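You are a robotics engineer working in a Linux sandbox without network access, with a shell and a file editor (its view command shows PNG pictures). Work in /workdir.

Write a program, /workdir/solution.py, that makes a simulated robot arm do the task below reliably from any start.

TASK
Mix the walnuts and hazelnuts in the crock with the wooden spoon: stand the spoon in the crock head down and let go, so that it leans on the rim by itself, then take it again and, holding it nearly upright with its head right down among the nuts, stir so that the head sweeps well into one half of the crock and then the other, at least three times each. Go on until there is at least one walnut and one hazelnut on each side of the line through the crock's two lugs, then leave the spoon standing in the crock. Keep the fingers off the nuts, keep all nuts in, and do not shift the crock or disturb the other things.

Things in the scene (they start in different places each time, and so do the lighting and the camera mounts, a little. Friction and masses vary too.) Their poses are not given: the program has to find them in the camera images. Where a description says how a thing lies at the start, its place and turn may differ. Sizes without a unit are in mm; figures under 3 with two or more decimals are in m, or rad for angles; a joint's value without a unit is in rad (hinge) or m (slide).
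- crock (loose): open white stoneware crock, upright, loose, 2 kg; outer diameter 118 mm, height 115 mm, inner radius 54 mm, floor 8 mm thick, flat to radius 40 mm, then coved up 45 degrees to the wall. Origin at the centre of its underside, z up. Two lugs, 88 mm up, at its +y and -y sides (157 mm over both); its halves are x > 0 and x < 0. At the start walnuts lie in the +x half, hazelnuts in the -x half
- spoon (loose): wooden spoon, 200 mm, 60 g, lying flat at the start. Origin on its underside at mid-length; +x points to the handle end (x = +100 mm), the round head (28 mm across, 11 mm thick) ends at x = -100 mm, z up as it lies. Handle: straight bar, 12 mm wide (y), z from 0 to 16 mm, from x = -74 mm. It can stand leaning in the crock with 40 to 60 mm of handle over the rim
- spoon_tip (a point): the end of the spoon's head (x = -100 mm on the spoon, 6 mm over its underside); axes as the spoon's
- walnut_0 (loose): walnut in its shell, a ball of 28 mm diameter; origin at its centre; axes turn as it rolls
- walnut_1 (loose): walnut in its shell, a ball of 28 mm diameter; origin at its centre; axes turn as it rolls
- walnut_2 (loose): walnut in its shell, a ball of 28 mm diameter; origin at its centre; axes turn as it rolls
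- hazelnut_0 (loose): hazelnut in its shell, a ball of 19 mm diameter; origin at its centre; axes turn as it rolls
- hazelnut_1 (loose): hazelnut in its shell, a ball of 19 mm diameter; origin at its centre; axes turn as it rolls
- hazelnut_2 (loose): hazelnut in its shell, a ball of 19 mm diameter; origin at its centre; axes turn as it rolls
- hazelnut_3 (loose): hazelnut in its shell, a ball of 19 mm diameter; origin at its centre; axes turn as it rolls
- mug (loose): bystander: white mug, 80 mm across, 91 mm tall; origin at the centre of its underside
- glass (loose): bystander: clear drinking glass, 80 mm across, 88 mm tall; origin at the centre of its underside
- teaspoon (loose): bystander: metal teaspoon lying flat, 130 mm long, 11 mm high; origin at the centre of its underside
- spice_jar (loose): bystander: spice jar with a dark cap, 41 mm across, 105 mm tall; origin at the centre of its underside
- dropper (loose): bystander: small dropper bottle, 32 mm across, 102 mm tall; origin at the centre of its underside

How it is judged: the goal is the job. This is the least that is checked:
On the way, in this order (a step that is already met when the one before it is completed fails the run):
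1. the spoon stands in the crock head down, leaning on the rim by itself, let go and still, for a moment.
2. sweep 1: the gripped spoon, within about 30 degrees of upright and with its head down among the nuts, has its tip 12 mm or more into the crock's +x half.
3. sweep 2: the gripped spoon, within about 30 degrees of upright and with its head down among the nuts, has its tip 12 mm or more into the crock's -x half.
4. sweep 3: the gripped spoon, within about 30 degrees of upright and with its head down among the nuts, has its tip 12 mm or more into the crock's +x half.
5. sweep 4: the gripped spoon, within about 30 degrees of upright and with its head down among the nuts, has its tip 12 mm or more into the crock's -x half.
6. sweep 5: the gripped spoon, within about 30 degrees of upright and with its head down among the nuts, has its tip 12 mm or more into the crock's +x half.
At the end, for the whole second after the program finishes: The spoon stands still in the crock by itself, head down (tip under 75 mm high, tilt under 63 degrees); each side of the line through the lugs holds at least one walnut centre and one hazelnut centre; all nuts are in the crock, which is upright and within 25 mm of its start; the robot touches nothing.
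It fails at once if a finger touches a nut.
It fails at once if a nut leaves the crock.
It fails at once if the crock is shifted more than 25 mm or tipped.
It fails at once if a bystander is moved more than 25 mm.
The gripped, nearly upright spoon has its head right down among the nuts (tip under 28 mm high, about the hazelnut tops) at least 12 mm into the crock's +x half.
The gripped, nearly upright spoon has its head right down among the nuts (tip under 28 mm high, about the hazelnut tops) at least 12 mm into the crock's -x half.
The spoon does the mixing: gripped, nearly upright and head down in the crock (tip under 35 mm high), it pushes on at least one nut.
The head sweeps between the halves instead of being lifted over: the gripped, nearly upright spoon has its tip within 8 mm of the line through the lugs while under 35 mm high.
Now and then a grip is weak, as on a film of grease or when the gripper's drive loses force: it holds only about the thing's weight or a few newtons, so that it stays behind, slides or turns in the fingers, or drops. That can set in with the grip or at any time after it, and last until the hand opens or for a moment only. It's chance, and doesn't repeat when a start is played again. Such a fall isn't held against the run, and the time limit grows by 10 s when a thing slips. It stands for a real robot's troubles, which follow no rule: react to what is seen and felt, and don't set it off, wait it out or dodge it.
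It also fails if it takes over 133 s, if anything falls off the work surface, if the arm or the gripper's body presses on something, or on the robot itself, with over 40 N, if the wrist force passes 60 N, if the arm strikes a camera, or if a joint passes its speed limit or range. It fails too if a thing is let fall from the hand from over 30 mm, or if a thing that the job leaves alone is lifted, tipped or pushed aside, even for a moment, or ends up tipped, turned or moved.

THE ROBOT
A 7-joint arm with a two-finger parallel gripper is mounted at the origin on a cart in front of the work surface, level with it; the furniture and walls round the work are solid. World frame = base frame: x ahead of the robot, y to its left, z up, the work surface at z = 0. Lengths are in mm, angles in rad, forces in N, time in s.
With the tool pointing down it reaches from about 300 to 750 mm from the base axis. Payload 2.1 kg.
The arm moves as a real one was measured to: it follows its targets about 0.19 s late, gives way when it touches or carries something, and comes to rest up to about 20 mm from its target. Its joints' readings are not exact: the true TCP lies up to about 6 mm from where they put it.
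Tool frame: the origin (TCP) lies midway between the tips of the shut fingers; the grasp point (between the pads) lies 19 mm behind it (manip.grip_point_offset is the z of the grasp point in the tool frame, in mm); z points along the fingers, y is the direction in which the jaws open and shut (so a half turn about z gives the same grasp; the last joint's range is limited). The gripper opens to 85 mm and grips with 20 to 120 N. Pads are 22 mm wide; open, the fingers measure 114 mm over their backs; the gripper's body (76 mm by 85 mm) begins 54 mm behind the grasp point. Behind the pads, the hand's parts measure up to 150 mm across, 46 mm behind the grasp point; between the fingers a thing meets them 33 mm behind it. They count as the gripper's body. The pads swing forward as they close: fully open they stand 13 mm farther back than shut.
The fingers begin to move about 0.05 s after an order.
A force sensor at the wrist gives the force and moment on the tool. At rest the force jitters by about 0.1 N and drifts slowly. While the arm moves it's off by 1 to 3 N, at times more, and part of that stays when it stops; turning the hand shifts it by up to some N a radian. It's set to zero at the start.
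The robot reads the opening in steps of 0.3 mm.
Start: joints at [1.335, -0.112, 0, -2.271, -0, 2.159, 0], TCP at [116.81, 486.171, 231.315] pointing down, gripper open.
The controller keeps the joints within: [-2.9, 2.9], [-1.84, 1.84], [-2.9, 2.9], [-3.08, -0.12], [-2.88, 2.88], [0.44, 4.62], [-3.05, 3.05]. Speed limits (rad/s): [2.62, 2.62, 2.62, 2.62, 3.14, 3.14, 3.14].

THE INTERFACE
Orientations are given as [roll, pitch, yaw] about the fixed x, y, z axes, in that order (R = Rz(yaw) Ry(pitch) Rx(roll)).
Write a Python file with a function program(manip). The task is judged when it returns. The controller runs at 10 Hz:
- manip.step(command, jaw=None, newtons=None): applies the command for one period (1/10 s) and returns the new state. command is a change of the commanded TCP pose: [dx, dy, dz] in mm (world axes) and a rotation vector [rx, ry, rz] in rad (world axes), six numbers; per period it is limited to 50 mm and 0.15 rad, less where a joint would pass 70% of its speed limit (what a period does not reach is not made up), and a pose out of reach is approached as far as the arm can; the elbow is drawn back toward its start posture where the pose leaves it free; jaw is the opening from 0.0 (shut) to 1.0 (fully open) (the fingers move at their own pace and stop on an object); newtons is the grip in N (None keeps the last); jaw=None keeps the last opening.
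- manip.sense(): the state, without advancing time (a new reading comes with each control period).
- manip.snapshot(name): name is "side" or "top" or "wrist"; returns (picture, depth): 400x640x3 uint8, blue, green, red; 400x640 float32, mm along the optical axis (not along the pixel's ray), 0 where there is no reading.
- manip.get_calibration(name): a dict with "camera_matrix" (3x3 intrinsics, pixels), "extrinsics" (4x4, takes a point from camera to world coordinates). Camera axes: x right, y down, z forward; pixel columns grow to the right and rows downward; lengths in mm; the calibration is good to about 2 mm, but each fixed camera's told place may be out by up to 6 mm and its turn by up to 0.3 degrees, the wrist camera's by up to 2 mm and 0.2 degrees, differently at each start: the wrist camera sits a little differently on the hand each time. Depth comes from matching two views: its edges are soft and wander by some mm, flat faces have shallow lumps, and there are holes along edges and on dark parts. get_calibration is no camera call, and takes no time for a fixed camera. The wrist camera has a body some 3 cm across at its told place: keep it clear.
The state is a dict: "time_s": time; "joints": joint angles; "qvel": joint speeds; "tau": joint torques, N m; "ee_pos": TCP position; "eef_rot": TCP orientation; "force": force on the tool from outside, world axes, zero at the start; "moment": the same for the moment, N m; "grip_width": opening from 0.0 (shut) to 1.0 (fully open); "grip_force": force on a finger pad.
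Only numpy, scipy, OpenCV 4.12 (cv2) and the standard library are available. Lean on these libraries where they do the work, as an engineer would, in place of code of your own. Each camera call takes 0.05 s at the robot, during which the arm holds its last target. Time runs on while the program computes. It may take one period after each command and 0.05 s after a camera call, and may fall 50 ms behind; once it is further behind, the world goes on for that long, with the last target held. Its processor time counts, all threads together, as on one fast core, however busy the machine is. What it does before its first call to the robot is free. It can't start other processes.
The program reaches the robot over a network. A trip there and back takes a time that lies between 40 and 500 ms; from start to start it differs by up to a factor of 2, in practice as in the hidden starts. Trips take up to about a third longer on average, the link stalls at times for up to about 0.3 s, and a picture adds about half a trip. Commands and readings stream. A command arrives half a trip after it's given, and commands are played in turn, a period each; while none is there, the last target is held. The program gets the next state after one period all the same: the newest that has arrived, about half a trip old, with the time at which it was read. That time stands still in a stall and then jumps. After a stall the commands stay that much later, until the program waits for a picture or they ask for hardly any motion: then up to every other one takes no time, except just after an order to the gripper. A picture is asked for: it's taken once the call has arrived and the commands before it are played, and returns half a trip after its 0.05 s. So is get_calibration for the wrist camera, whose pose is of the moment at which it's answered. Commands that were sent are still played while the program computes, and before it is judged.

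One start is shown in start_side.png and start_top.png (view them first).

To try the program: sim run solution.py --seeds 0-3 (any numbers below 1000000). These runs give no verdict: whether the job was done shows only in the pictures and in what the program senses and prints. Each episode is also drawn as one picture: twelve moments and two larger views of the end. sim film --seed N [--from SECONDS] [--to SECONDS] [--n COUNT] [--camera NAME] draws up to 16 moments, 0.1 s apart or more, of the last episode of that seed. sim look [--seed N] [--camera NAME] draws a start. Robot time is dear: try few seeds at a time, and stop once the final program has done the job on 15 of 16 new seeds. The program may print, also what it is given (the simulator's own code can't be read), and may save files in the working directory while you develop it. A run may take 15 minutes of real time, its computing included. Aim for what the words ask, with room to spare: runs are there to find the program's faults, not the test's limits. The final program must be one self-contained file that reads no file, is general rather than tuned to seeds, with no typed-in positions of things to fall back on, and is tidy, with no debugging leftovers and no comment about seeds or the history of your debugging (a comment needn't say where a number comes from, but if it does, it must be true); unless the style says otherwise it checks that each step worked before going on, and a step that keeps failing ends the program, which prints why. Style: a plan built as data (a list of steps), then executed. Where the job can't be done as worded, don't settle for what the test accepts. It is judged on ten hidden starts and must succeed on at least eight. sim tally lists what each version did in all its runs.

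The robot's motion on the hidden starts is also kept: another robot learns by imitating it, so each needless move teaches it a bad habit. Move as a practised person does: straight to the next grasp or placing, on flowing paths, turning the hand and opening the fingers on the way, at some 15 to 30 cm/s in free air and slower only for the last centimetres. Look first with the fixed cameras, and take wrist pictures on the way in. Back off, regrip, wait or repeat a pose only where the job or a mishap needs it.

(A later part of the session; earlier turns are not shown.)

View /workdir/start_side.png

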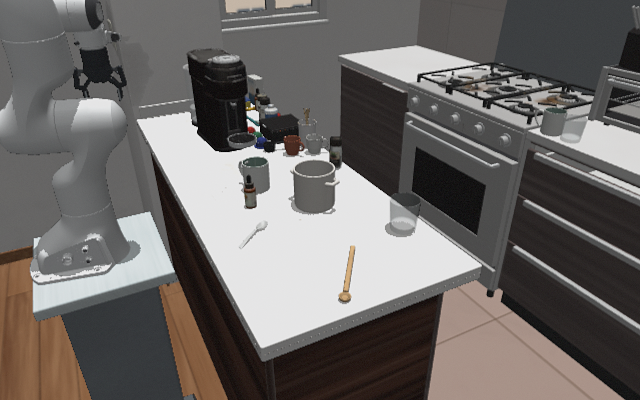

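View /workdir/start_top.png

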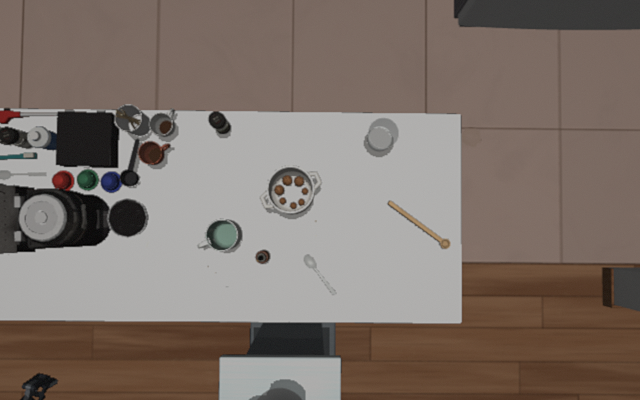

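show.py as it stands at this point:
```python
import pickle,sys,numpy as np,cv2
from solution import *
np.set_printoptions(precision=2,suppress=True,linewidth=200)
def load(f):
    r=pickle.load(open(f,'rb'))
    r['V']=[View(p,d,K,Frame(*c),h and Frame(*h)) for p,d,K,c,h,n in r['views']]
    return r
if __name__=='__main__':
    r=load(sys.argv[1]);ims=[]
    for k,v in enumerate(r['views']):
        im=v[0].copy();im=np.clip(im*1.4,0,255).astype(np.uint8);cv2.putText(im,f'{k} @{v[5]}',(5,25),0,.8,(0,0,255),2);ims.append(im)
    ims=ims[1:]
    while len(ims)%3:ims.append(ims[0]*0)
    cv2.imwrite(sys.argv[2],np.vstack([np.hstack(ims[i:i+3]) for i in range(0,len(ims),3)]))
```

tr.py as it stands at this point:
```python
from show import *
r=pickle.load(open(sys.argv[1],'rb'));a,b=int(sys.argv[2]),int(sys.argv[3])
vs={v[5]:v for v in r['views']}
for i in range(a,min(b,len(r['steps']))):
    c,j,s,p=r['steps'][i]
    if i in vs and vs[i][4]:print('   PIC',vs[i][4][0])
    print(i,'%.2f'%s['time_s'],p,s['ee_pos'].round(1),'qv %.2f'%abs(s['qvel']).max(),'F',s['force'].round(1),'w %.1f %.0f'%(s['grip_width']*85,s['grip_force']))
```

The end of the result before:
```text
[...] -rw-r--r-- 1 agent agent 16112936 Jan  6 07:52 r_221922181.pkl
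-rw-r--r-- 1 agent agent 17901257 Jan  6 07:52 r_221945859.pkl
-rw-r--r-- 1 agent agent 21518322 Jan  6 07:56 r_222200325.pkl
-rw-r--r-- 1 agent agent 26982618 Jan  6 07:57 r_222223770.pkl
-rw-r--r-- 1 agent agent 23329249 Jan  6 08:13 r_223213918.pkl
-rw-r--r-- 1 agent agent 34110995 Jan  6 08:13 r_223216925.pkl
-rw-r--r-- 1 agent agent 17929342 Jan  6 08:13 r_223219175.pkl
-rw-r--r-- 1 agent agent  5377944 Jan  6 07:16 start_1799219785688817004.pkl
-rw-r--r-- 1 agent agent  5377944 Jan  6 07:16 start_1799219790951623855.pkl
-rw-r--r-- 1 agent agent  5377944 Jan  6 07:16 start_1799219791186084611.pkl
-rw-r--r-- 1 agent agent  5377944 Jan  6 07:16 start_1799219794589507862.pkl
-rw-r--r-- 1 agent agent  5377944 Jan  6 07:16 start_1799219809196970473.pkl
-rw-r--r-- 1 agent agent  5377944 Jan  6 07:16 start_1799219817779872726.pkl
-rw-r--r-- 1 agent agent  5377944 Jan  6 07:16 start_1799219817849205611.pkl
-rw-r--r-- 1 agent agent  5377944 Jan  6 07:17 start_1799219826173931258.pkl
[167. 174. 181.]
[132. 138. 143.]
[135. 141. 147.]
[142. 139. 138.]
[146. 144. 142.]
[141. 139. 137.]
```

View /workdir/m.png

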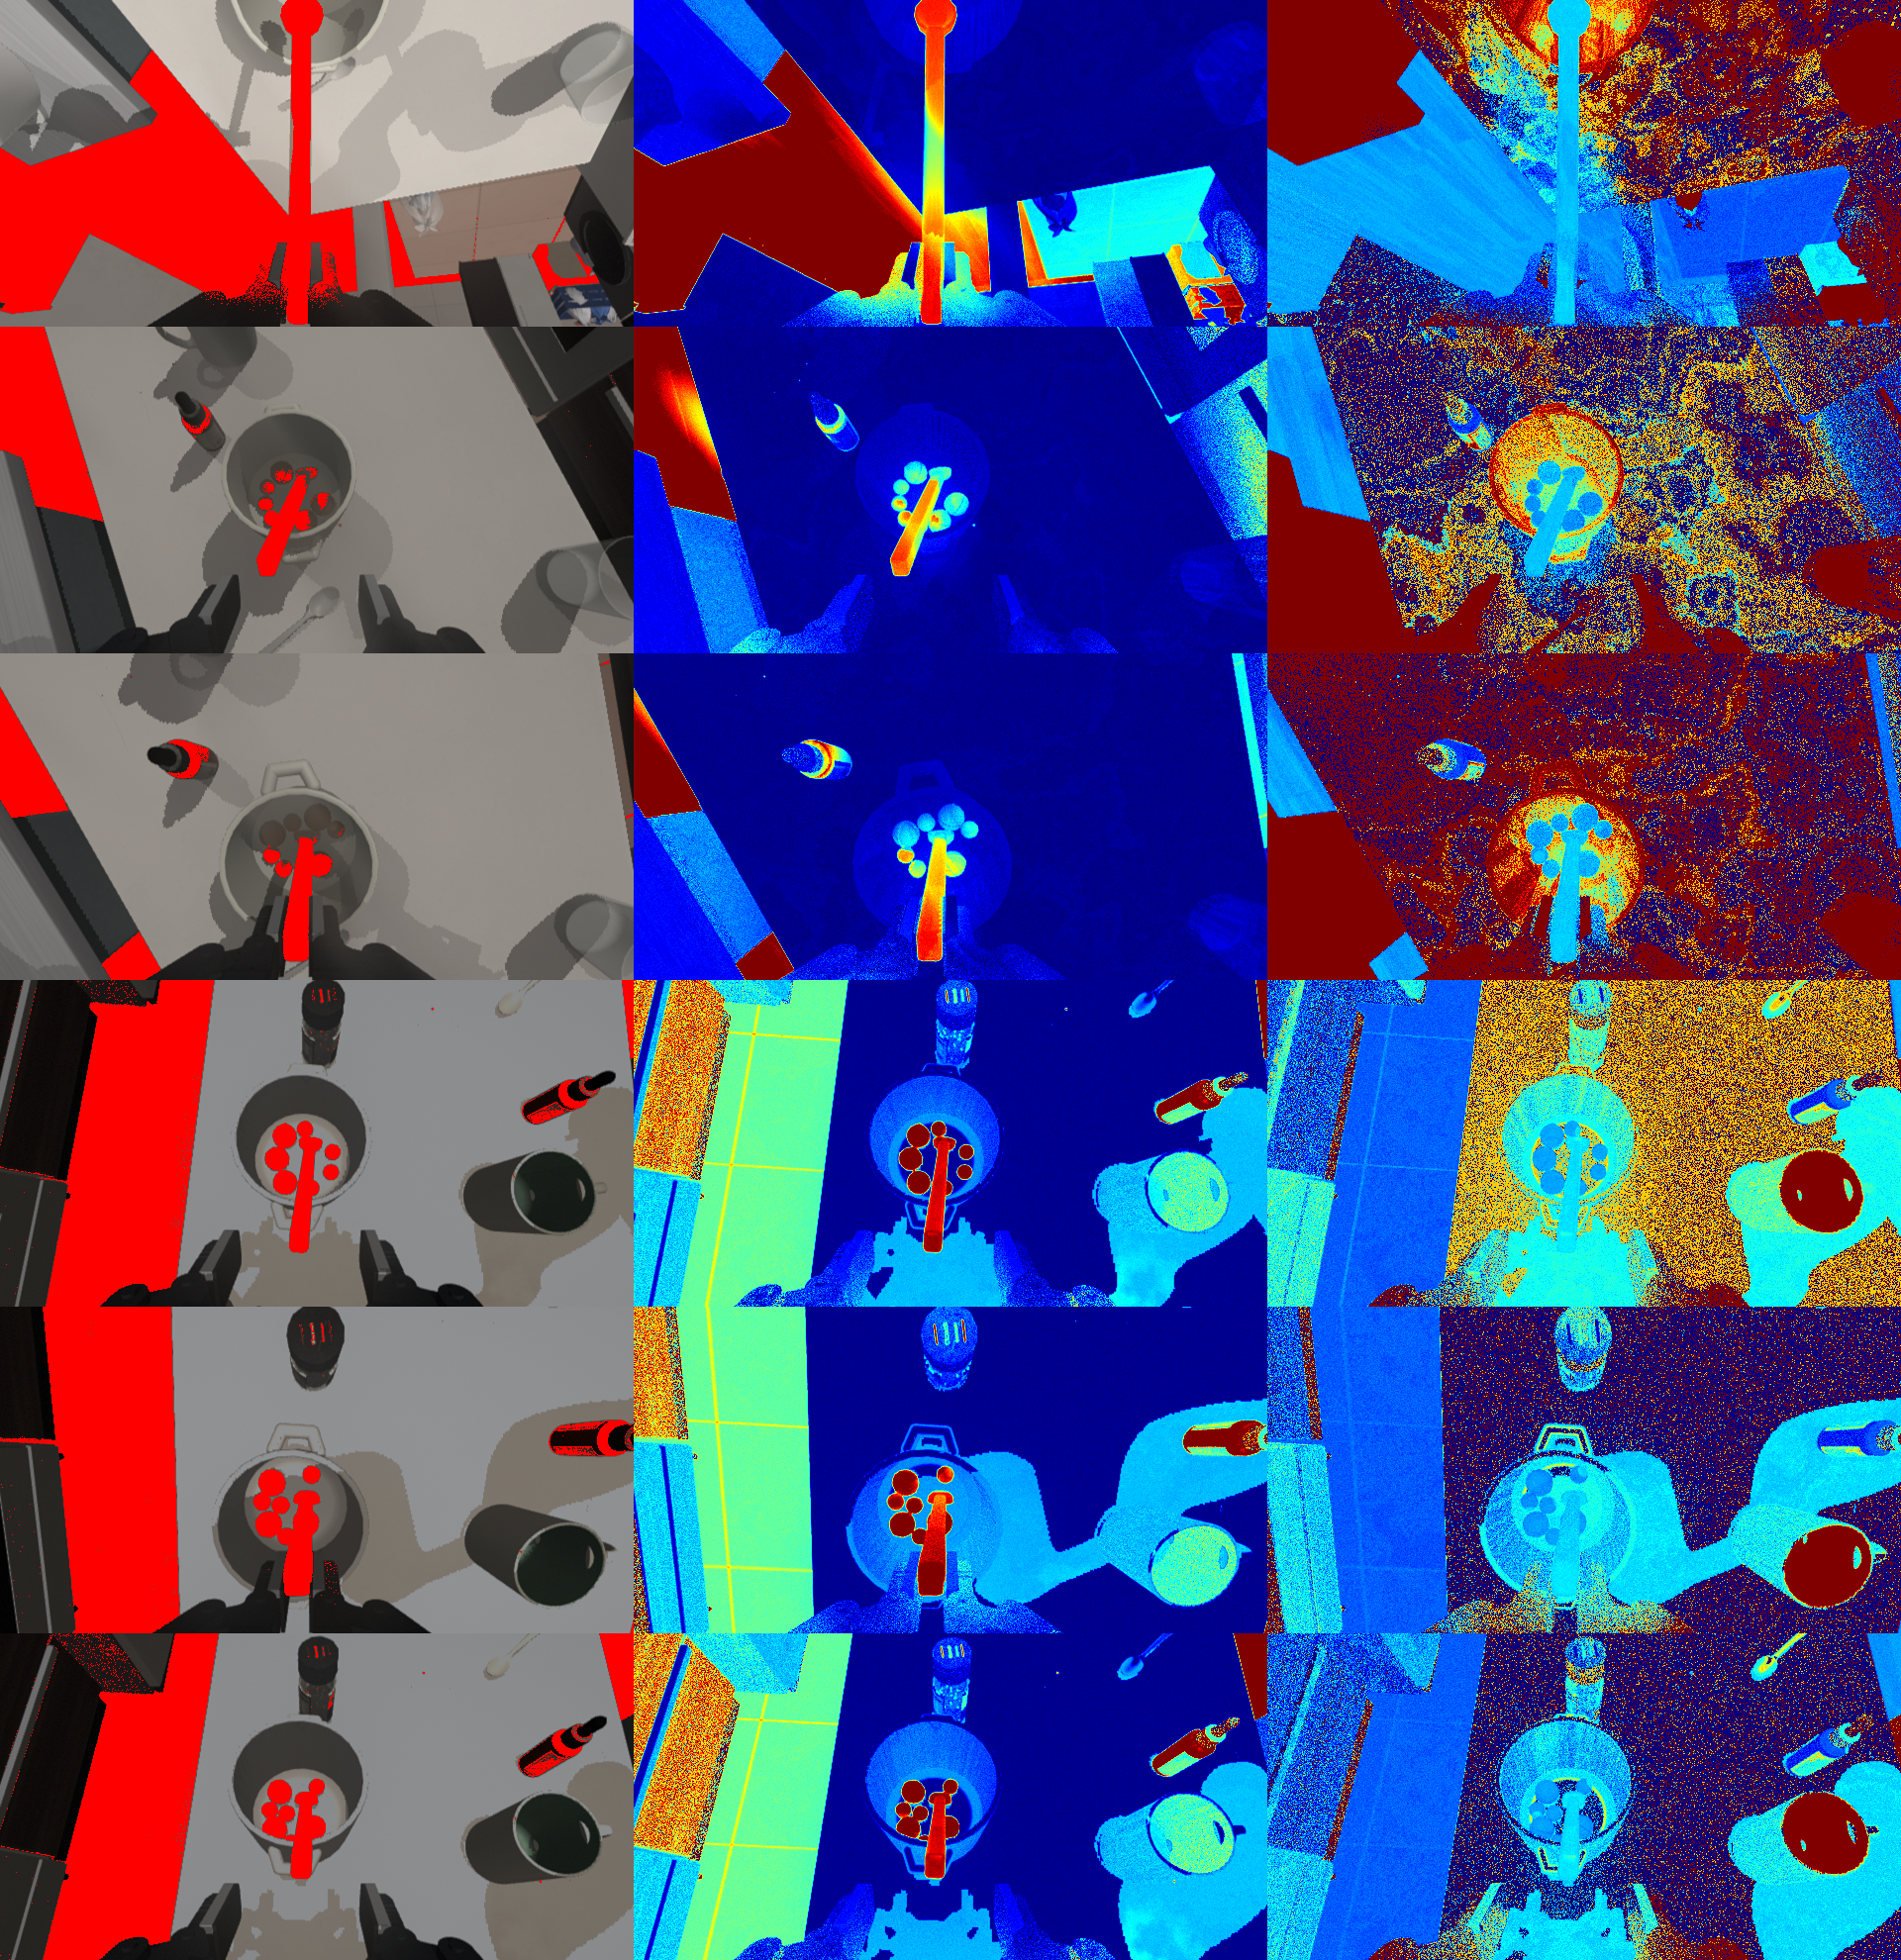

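```bash
cd /workdir && cat > t16.py <<'E'
from show import *
r=load('d/r_223216925.pkl');c=find_crock(r['V'][0]);print(c)
rows=[]
for k,v in enumerate(r['V']):
    if k<2 or v.hand is None: continue
    c=refine_crock(v,c);s=find_upright_spoon(v,c)
    print(k,c.base,s and (s.tip-c.base,s.end-c.base,round(s.tilt,2)))
    if k in(2,3,4,5,6,8,12):
        p=r['views'][k][0].copy();d=v.depth
        im=cv2.applyColorMap(np.clip((d-100)*1.,0,255).astype(np.uint8),cv2.COLORMAP_JET);im[d==0]=0
        if s:
            P=v.project(np.array([s.tip,s.end])).astype(int);cv2.line(p,tuple(P[0].tolist()),tuple(P[1].tolist()),(0,255,0))
        rows.append(np.vstack([p[:350,200:440],im[:350,200:440]]))
cv2.imwrite('m.png',np.hstack(rows))
E
python t16.py
```

View /workdir/m.png

```text
Crock(base=array([676., 128.,   0.]), lug_angle=np.float64(1.5725268004013964), lug_evidence=0)
2 [670.51 128.54   6.21] (array([  8.8 , -19.52, 139.11]), array([  5.38,  77.72, 313.85]), np.float64(0.51))
3 [674.75 128.19   7.38] (array([-6.74,  8.45, 65.31]), array([ -5.25, 125.21, 227.69]), np.float64(0.62))
4 [672.93 130.33   5.55] (array([-6.81,  5.  , 60.38]), array([ -5.34, 121.53, 222.92]), np.float64(0.62))
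5 [671.76 128.38   6.7 ] (array([-4.69, -8.32, -1.3 ]), array([ -6.56,  79.93, 178.16]), np.float64(0.46))
6 [672.74 129.73   4.52] (array([-10.73, -12.49,  13.38]), array([ -9.73,  -0.35, 213.01]), np.float64(0.06))
7 [672.33 131.04   4.89] (array([-6.19,  4.04, 56.05]), array([-10.62, 116.38, 221.45]), np.float64(0.6))
8 [672.56 130.65   5.54] (array([-6.52, 19.81, 78.84]), array([-12.13, 132.05, 244.28]), np.float64(0.6))
11 [670.88 132.44   3.08] (array([ -5.4 , -23.02,   9.69]), array([ -8.58,  85.64, 177.56]), np.float64(0.57))
12 [675.39 132.34   8.17] (array([-6.73, 16.08, 73.31]), array([-13.14, 127.42, 239.33]), np.float64(0.59))
13 [672.44 130.77   5.56] (array([-6.7 , 18.83, 77.79]), array([-11.8 , 131.92, 242.67]), np.float64(0.6))
16 [670.95 132.1    3.24] (array([ -5.72, -23.93,   9.5 ]), array([ -8.31,  85.14, 177.13]), np.float64(0.58))
17 [674.62 131.74   7.52] (array([-6.84, 18.51, 77.02]), array([-12.93, 130.34, 242.72]), np.float64(0.59))
```

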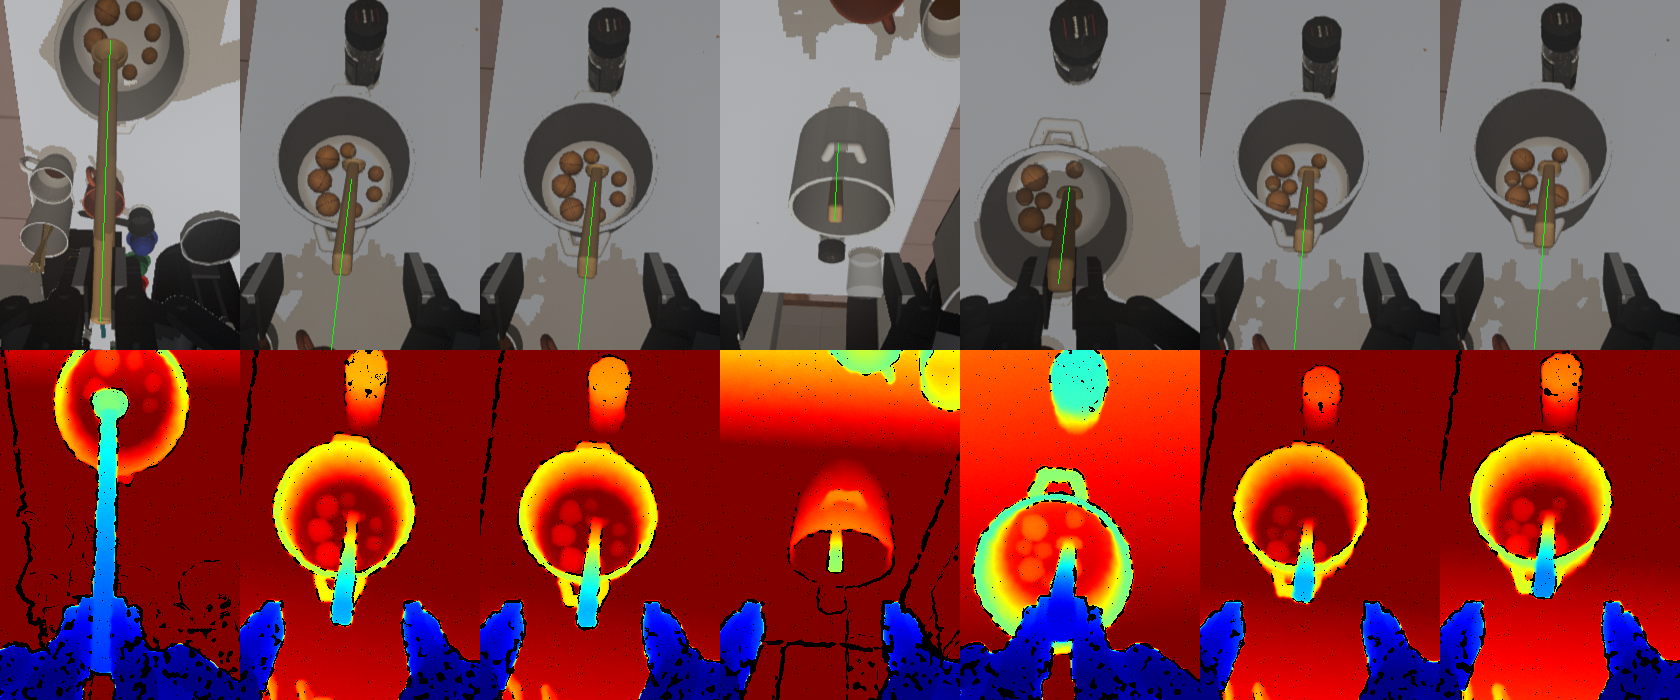

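```bash
cd /workdir && python tr.py d/r_223213918.pkl 55 103 | cut -c1-170; python tr.py d/r_223213918.pkl 155 172| cut -c1-170; echo; python tr.py d/r_223219175.pkl 72 104| cut -c1-170
cat > t17.py <<'E'
from show import *
import glob
ims=[]
for f in sorted(glob.glob('d/r_*.pkl'))[6:]:
    r=load(f)
    v=r['V'][2]
    if v.hand is None: continue
    s=find_carried_spoon(v)
    if s is None: continue
    h=s.mapped(v.hand.to_local);print(f,h.tip,h.end,'grasp tilt',r['steps'][r['views'][1][5]-1][3][4].round(2),'expected angle',round(np.pi/2-r['steps'][r['views'][1][5]-1][3][4],2),round(grip_angle(h),2), 'tip dist',np.linalg.norm(h.tip).round(1))
    p=r['views'][2][0].copy();P=v.project(np.array([s.tip,s.end])).astype(int);cv2.line(p,tuple(P[0].tolist()),tuple(P[1].tolist()),(0,255,0));ims.append(p[:,230:380])
cv2.imwrite('m.png',np.hstack(ims))
E
python t17.py
```

View /workdir/m.png

```text
55 7.09 [ 593.98 -338.35   10.12    1.69    0.45] [ 583.9 -337.    25.2] qv 0.18 F [ 1.5  2.2 -1.2] w 40.1 0
56 7.19 [ 593.99 -338.35    8.92    1.69    0.45] [ 584.8 -337.6   18.7] qv 0.11 F [ 1.1  1.7 -0.4] w 40.1 0
57 7.29 [ 593.99 -338.35    8.92    1.69    0.45] [ 585.7 -338.5   15.9] qv 0.11 F [ 1.4  2.1 -0. ] w 40.1 0
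58 7.39 [ 593.99 -338.35    8.92    1.69    0.45] [ 586.3 -339.2   14.3] qv 0.10 F [1.2 1.8 0.4] w 40.1 0
59 7.49 [ 593.99 -338.35    8.92    1.69    0.45] [ 586.5 -339.7   12.8] qv 0.10 F [1.3 1.7 0.5] w 40.1 0
60 7.59 [ 593.99 -338.35    8.92    1.69    0.45] [ 586.6 -339.9   11.5] qv 0.09 F [1.5 1.4 0.7] w 40.1 0
61 7.68 [ 593.99 -338.35    8.92    1.69    0.45] [ 586.7 -340.    10.8] qv 0.08 F [1.3 1.7 0.6] w 40.1 0
62 7.79 [ 593.99 -338.35    8.92    1.69    0.45] [ 586.8 -340.    10.6] qv 0.08 F [1.3 1.4 0.4] w 40.1 0
63 7.88 [ 593.99 -338.35    8.92    1.69    0.45] [ 586.9 -340.1   10.7] qv 0.08 F [1.3 1.5 0.3] w 40.1 0
64 7.99 [ 593.99 -338.35    8.92    1.69    0.45] [ 587.  -340.2   10.9] qv 0.07 F [1.4 1.9 0.3] w 40.1 0
65 8.09 [ 593.99 -338.35    8.92    1.69    0.45] [ 587.  -340.3   11. ] qv 0.07 F [1.5 2.1 0.4] w 40.1 0
66 8.18 [ 593.99 -338.35    8.92    1.69    0.45] [ 587.3 -340.3   11.1] qv 0.07 F [1.4 1.5 0.1] w 40.1 0
67 8.29 [ 593.99 -338.35    8.92    1.69    0.45] [ 588.9 -339.9   10.9] qv 0.08 F [1.5 1.6 0.2] w 40.1 0
68 8.39 [ 593.99 -338.35    8.92    1.69    0.45] [ 590.4 -339.4   10.6] qv 0.07 F [1.4 1.5 0.3] w 40.1 0
69 8.49 [ 593.99 -338.35    8.92    1.69    0.45] [ 591.6 -339.    10.1] qv 0.06 F [1.  1.4 0.3] w 40.1 0
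70 8.58 [ 593.99 -338.35    8.92    1.69    0.45] [ 592.4 -338.8    9.8] qv 0.06 F [1.6 1.6 0.1] w 40.1 0
71 8.69 [ 593.99 -338.35    8.92    1.69    0.45] [ 593.  -338.7    9.5] qv 0.05 F [1.2 1.6 0.3] w 26.9 0
72 8.79 [ 593.99 -338.35    8.92    1.69    0.45] [ 593.3 -338.7    9.4] qv 0.05 F [1.7 1.5 0.9] w 11.9 1
73 8.89 [ 593.99 -338.35    8.92    1.69    0.45] [ 593.9 -339.2   10.1] qv 0.04 F [ 1.5  1.6 -0.2] w 9.5 80
74 8.99 [ 593.99 -338.35    8.92    1.69    0.45] [ 593.9 -339.2    9.7] qv 0.04 F [1.6 1.9 0.3] w 9.5 80
75 9.09 [ 593.97 -338.33   15.64    1.69    0.45] [ 593.9 -339.2    9.7] qv 0.04 F [ 1.4  1.7 -0.1] w 11.3 22
76 9.19 [ 593.92 -338.24   29.09    1.69    0.45] [ 593.9 -339.2    9.5] qv 0.04 F [1.4 1.3 0.6] w 11.3 17
77 9.28 [ 593.73 -337.95   49.27    1.69    0.44] [ 593.9 -339.2    9.6] qv 0.04 F [1.6 1.4 0.4] w 11.3 17
78 9.39 [ 593.28 -337.24   76.16    1.68    0.43] [ 594.  -339.2    9.7] qv 0.04 F [ 1.2  1.6 -0.2] w 11.3 17
79 9.49 [ 592.59 -336.17  103.04    1.68    0.41] [ 595.4 -339.4   11.2] qv 0.05 F [ 1.2  1.5 -0.9] w 11.3 17
80 9.59 [ 591.66 -334.73  129.89    1.67    0.39] [ 597.9 -340.2   17.2] qv 0.13 F [ 1.1  1.6 -1.7] w 11.3 16
81 9.69 [ 590.5  -332.92  156.71    1.66    0.36] [ 600.3 -341.3   31.4] qv 0.28 F [ 1.1  1.1 -2.2] w 9.2 81
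82 9.79 [ 589.09 -330.73  183.48    1.65    0.33] [ 603.3 -343.4   54.5] qv 0.40 F [ 1.9  1.5 -2.8] w 9.2 81
83 9.89 [ 587.44 -328.16  210.22    1.63    0.29] [ 606.5 -345.2   83.8] qv 0.51 F [ 2.4  1.4 -1.4] w 9.2 81
84 9.98 [ 585.33 -324.87  236.83    1.62    0.24] [ 608.3 -345.1  112.3] qv 0.57 F [ 2.   0.7 -0.8] w 9.2 81
85 10.08 [ 581.45 -318.83  262.71    1.6     0.18] [ 609.  -343.8  142.3] qv 0.60 F [ 1.8  0.9 -0.4] w 9.2 81
86 10.19 [ 574.81 -308.5   286.56    1.57    0.12] [ 608.7 -342.   172.9] qv 0.61 F [ 2.2  1.5 -0.9] w 9.2 81
87 10.29 [ 564.86 -293.    305.99    1.54    0.04] [ 607.4 -339.5  200.3] qv 0.61 F [ 1.5  1.5 -0.2] w 9.2 81
88 10.39 [ 552.06 -273.09  318.51    1.5    -0.04] [ 605.  -335.7  227.4] qv 0.64 F [ 1.5  1.2 -1.2] w 9.2 81
89 10.49 [ 537.85 -250.96  323.85    1.46   -0.11] [ 601.3 -330.1  253.9] qv 0.71 F [ 2.   0.3 -1.2] w 9.2 81
90 10.59 [ 523.32 -228.35  323.86    1.42   -0.18] [ 597.2 -321.7  279.1] qv 0.81 F [1.7 0.4 0.5] w 9.2 81
91 10.69 [ 508.81 -205.76  322.1     1.38   -0.25] [ 591.4 -308.4  301.3] qv 0.90 F [ 1.5 -0.3 -0.1] w 9.2 81
92 10.79 [ 494.33 -183.21  319.78    1.34   -0.33] [ 582.9 -288.6  318.4] qv 1.05 F [ 1.7 -1.1  0.1] w 9.2 81
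93 10.89 [ 479.88 -160.72  316.71    1.3    -0.4 ] [ 571.1 -263.8  328.5] qv 1.16 F [ 1.4 -0.4  1. ] w 9.2 81
94 10.99 [ 465.5  -138.34  312.7     1.25   -0.49] [ 556.3 -236.8  331.4] qv 1.23 F [ 1.1  1.  -0.6] w 9.2 81
95 11.09 [ 454.79 -121.66  308.89    1.22   -0.55] [ 538.8 -210.6  329.1] qv 1.26 F [ 2.7  0.2 -0.4] w 9.2 81
96 11.19 [ 447.71 -110.64  305.87    1.2    -0.6 ] [ 521.2 -186.2  324. ] qv 1.28 F [ 1.2  0.2 -0.1] w 9.2 81
97 11.29 [ 444.19 -105.16  304.19    1.19   -0.63] [ 504.1 -162.7  317.7] qv 1.30 F [ 2.   0.4 -1.4] w 9.2 81
98 11.39 [ 444.19 -105.16  304.19    1.19   -0.63] [ 486.4 -139.7  311.3] qv 1.20 F [ 1.3  1.2 -0.2] w 9.2 81
99 11.49 [ 444.19 -105.16  304.19    1.19   -0.63] [ 471.2 -119.7  304.9] qv 0.96 F [ 1.5  1.7 -0.6] w 9.2 81
100 11.58 [ 444.19 -105.16  304.19    1.19   -0.63] [ 460.8 -106.8  299.6] qv 0.67 F [ 0.8  1.  -1.8] w 9.2 81
101 11.69 [ 444.19 -105.16  304.19    1.19   -0.63] [453.3 -99.5 296.3] qv 0.29 F [ 0.7  1.1 -2. ] w 9.2 81
   PIC [ 450.09 -104.84  296.39]
102 12.29 [ 449.58 -101.72  302.41    1.19   -0.63] [ 450.2 -104.6  296.4] qv 0.01 F [ 1.1 -0.3 -1. ] w 9.2 81
155 18.12 [439.97 -97.79 139.14   0.95   0.69] [437.7 -94.  141.3] qv 0.07 F [2.6 1.2 0.7] w 62.0 0
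156 18.22 [439.97 -97.79 139.14   0.95   0.69] [438.1 -93.3 141. ] qv 0.06 F [2.4 1.2 0.7] w 62.0 0
157 18.32 [439.97 -97.79 139.14   0.95   0.69] [438.1 -93.5 141.1] qv 0.07 F [2.  1.3 0.8] w 62.0 0
158 18.41 [439.97 -97.79 139.14   0.95   0.69] [438.1 -94.  141.1] qv 0.06 F [2.1 0.9 0.7] w 50.1 0
159 18.52 [439.97 -97.79 139.14   0.95   0.69] [438.  -94.3 141.1] qv 0.06 F [2.1 1.2 0.7] w 34.0 0
160 18.62 [439.97 -97.79 139.14   0.95   0.69] [438.1 -94.5 141.1] qv 0.06 F [2.1 0.9 0.7] w 19.0 0
161 18.72 [439.97 -97.79 139.14   0.95   0.69] [438.1 -94.7 141.1] qv 0.05 F [2.2 0.9 0.9] w 10.8 78
162 18.81 [439.97 -97.79 139.14   0.95   0.69] [438.1 -94.7 141.1] qv 0.05 F [1.8 1.3 1.3] w 10.8 78
163 18.92 [440.87 -94.54 142.15   0.97   0.66] [438.1 -94.7 141.1] qv 0.05 F [2.2 1.3 0.8] w 11.3 33
164 19.02 [442.58 -87.71 147.9    1.     0.61] [438.2 -94.6 141.1] qv 0.05 F [2.2 1.  1.3] w 11.6 18
165 19.12 [444.65 -76.75 155.83   1.04   0.52] [438.2 -94.6 141.1] qv 0.05 F [2.3 1.2 1.2] w 11.6 17
166 19.21 [444.65 -76.75 155.83   1.04   0.52] [438.4 -94.4 141.1] qv 0.08 F [ 1.4 -0.   2.2] w 11.6 17
167 19.31 [444.65 -76.75 155.83   1.04   0.52] [438.9 -93.4 140.6] qv 0.38 F [ 1.  -0.7  0.5] w 11.6 17
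168 19.42 [444.65 -76.75 155.83   1.04   0.52] [440.4 -90.3 142.8] qv 0.90 F [ 1.2 -0.3 -0.3] w 11.6 17
   PIC [451.87 -70.36 161.55]
169 20.02 [444.47 -77.54 156.13   1.04   0.52] [451.9 -70.4 161.5] qv 0.00 F [2.1 1.2 0.2] w 11.6 16
170 20.12 [444.12 -79.07 156.72   1.04   0.52] [451.9 -70.4 161.5] qv 0.00 F [ 2.3  1.3 -0.2] w 11.6 16
171 20.23 [443.61 -81.22 157.54   1.04   0.52] [451.9 -70.4 161.5] qv 0.00 F [ 2.1  1.3 -0.2] w 11.6 16

72 9.66 [ 444.72 -232.32    3.63   -0.35    0.  ] [ 444.8 -225.2    2. ] qv 0.08 F [0.2 2.5 0. ] w 40.1 0
73 9.77 [ 444.72 -232.32    3.63   -0.35    0.  ] [ 445.2 -226.5    2. ] qv 0.10 F [-0.3  2.9 -0.1] w 40.1 0
74 9.87 [ 444.72 -232.32    3.63   -0.35    0.  ] [ 445.3 -228.2    2. ] qv 0.10 F [0.3 2.5 0.3] w 40.1 0
75 9.95 [ 444.72 -232.32    3.63   -0.35    0.  ] [ 445.2 -229.3    1.9] qv 0.09 F [-0.6  2.5 -0.2] w 40.1 0
76 10.07 [ 444.72 -232.32    3.63   -0.35    0.  ] [ 445.3 -230.2    1.7] qv 0.07 F [-0.2  2.5  0.6] w 40.1 0
77 10.16 [ 444.72 -232.32    3.63   -0.35    0.  ] [ 445.5 -230.5    1.6] qv 0.06 F [-0.1  2.6  0.2] w 40.1 0
78 10.26 [ 444.72 -232.32    3.63   -0.35    0.  ] [ 445.6 -231.     1.6] qv 0.10 F [-8.9 -2.8 12.1] w 36.7 6
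79 10.35 [ 444.72 -232.32    3.63   -0.35    0.  ] [ 444.5 -236.2    2.6] qv 0.11 F [-2.3 -0.6  4.6] w 23.2 2
80 10.46 [ 444.72 -232.32    3.63   -0.35    0.  ] [ 443.7 -240.2    3.3] qv 0.08 F [-0.4  1.5  2.4] w 9.8 81
81 10.56 [ 444.72 -232.32    3.63   -0.35    0.  ] [ 445.2 -237.6    3.3] qv 0.08 F [-0.1  2.6  1.1] w 9.8 81
82 10.65 [ 444.72 -232.31   10.37   -0.35   -0.  ] [ 446.8 -235.     3.1] qv 0.04 F [-0.7  2.4  4.5] w 9.8 82
83 10.76 [ 444.76 -232.29   23.86   -0.34   -0.  ] [ 447.6 -233.3    2.9] qv 0.04 F [-0.2  2.5  4. ] w 11.9 8
84 10.87 [ 444.87 -232.22   44.09   -0.34   -0.01] [ 447.8 -233.     2.9] qv 0.03 F [-0.4  2.8  4.8] w 11.9 6
85 10.96 [ 445.14 -232.03   71.07   -0.33   -0.02] [ 447.9 -233.1    2.9] qv 0.04 F [-0.3  2.6  5. ] w 11.9 6
86 11.07 [ 445.55 -231.74   98.05   -0.31   -0.04] [ 447.9 -233.2    2.9] qv 0.03 F [-0.   2.7  3.5] w 11.9 5
87 11.17 [ 446.1  -231.35  125.02   -0.28   -0.06] [ 447.8 -233.7    3.1] qv 0.09 F [-0.1  2.6 -0.3] w 11.9 3
88 11.26 [ 446.8  -230.87  151.98   -0.25   -0.09] [ 448.5 -234.2    5.3] qv 0.18 F [-0.5  2.  -1.2] w 11.9 3
89 11.36 [ 447.65 -230.27  178.94   -0.21   -0.13] [ 449.5 -233.8   13.6] qv 0.34 F [-0.3  2.9 -1.6] w 11.6 6
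90 11.47 [ 448.66 -229.57  205.89   -0.17   -0.17] [ 451.2 -234.9   32.8] qv 0.66 F [ 0.   3.4 -0.9] w 3.4 0
91 11.56 [ 448.66 -229.57  205.89   -0.17   -0.17] [ 453.8 -237.4   57.5] qv 0.87 F [ 0.1  2.4 -0.3] w 0.0 0
92 11.66 [ 448.66 -229.57  205.89   -0.17   -0.17] [ 456.4 -238.7   88.9] qv 1.00 F [0.1 1.7 0.8] w 0.0 0
93 11.76 [ 448.66 -229.57  205.89   -0.17   -0.17] [ 457.3 -237.5  120.8] qv 1.06 F [-0.2  2.3  0.8] w 0.0 0
94 11.84 [ 448.66 -229.57  205.89   -0.17   -0.17] [ 456.8 -235.5  146. ] qv 1.10 F [-1.1  2.3  0.5] w 0.0 0
95 11.94 [ 448.66 -229.57  205.89   -0.17   -0.17] [ 455.5 -233.2  174.7] qv 1.13 F [-0.5  2.5 -0. ] w 1.3 0
96 12.06 [ 448.66 -229.57  205.89   -0.17   -0.17] [ 456.6 -232.3  201.9] qv 0.49 F [-0.9  3.5  2.9] w 18.2 0
97 12.16 [ 448.66 -229.57  205.89   -0.17   -0.17] [ 457.7 -232.8  211.4] qv 0.15 F [-0.4  2.6  1.7] w 33.2 0
98 12.25 [ 448.66 -229.57  205.89   -0.17   -0.17] [ 456.8 -232.7  212. ] qv 0.04 F [-0.6  3.   0.5] w 46.7 0
   PIC [ 456.25 -230.93  208.97]
99 13.09 [ 451.92 -230.98  204.95   -0.17   -0.16] [ 456.2 -231.1  209. ] qv 0.00 F [-0.5  3.   0.2] w 62.0 0
100 13.20 [ 458.58 -233.87  197.22   -0.18   -0.14] [ 456.2 -231.1  209. ] qv 0.00 F [-0.6  3.   0.2] w 62.0 0
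101 13.30 [ 465.16 -236.7   181.96   -0.19   -0.11] [ 456.2 -231.1  209. ] qv 0.00 F [-0.5  2.8  0. ] w 62.0 0
102 13.39 [ 471.39 -239.39  160.49   -0.2    -0.07] [ 456.2 -231.1  209. ] qv 0.00 F [-0.5  2.7  0.2] w 62.0 0
103 13.48 [ 476.33 -241.51  138.62   -0.21   -0.04] [ 456.2 -231.1  209. ] qv 0.01 F [-0.5  2.9  0. ] w 57.2 0
d/r_221479966.pkl [-117.81   -2.94  115.38] [ 26.39   1.04 -23.15] grasp tilt 0.75 expected angle 0.82 0.81 tip dist 164.9
d/r_221495117.pkl [-118.73    0.55  120.91] [ 28.79   0.73 -14.14] grasp tilt 0.6 expected angle 0.97 0.83 tip dist 169.5
d/r_221499906.pkl [-138.89   -1.41   98.7 ] [ 25.09   0.21 -15.79] grasp tilt 0.6 expected angle 0.97 0.96 tip dist 170.4
d/r_221918945.pkl [-178.99   -0.92   -6.21] [21.01 -1.45 -5.27] grasp tilt 0.0 expected angle 1.57 1.58 tip dist 179.1
d/r_221919409.pkl [-123.57   -2.84  118.02] [ 24.01   0.78 -16.92] grasp tilt 0.75 expected angle 0.82 0.83 tip dist 170.9
d/r_222200325.pkl [-289.17  -14.85   92.29] [-90.1    2.81  84.55] grasp tilt 0.15 expected angle 1.42 1.53 tip dist 303.9
d/r_223213918.pkl [-144.22    0.06   87.78] [ 27.27   1.26 -15.14] grasp tilt 0.45 expected angle 1.12 1.03 tip dist 168.8
d/r_223216925.pkl [-123.14   -1.82  116.7 ] [ 23.15   0.73 -19.66] grasp tilt 0.75 expected angle 0.82 0.82 tip dist 169.7
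```

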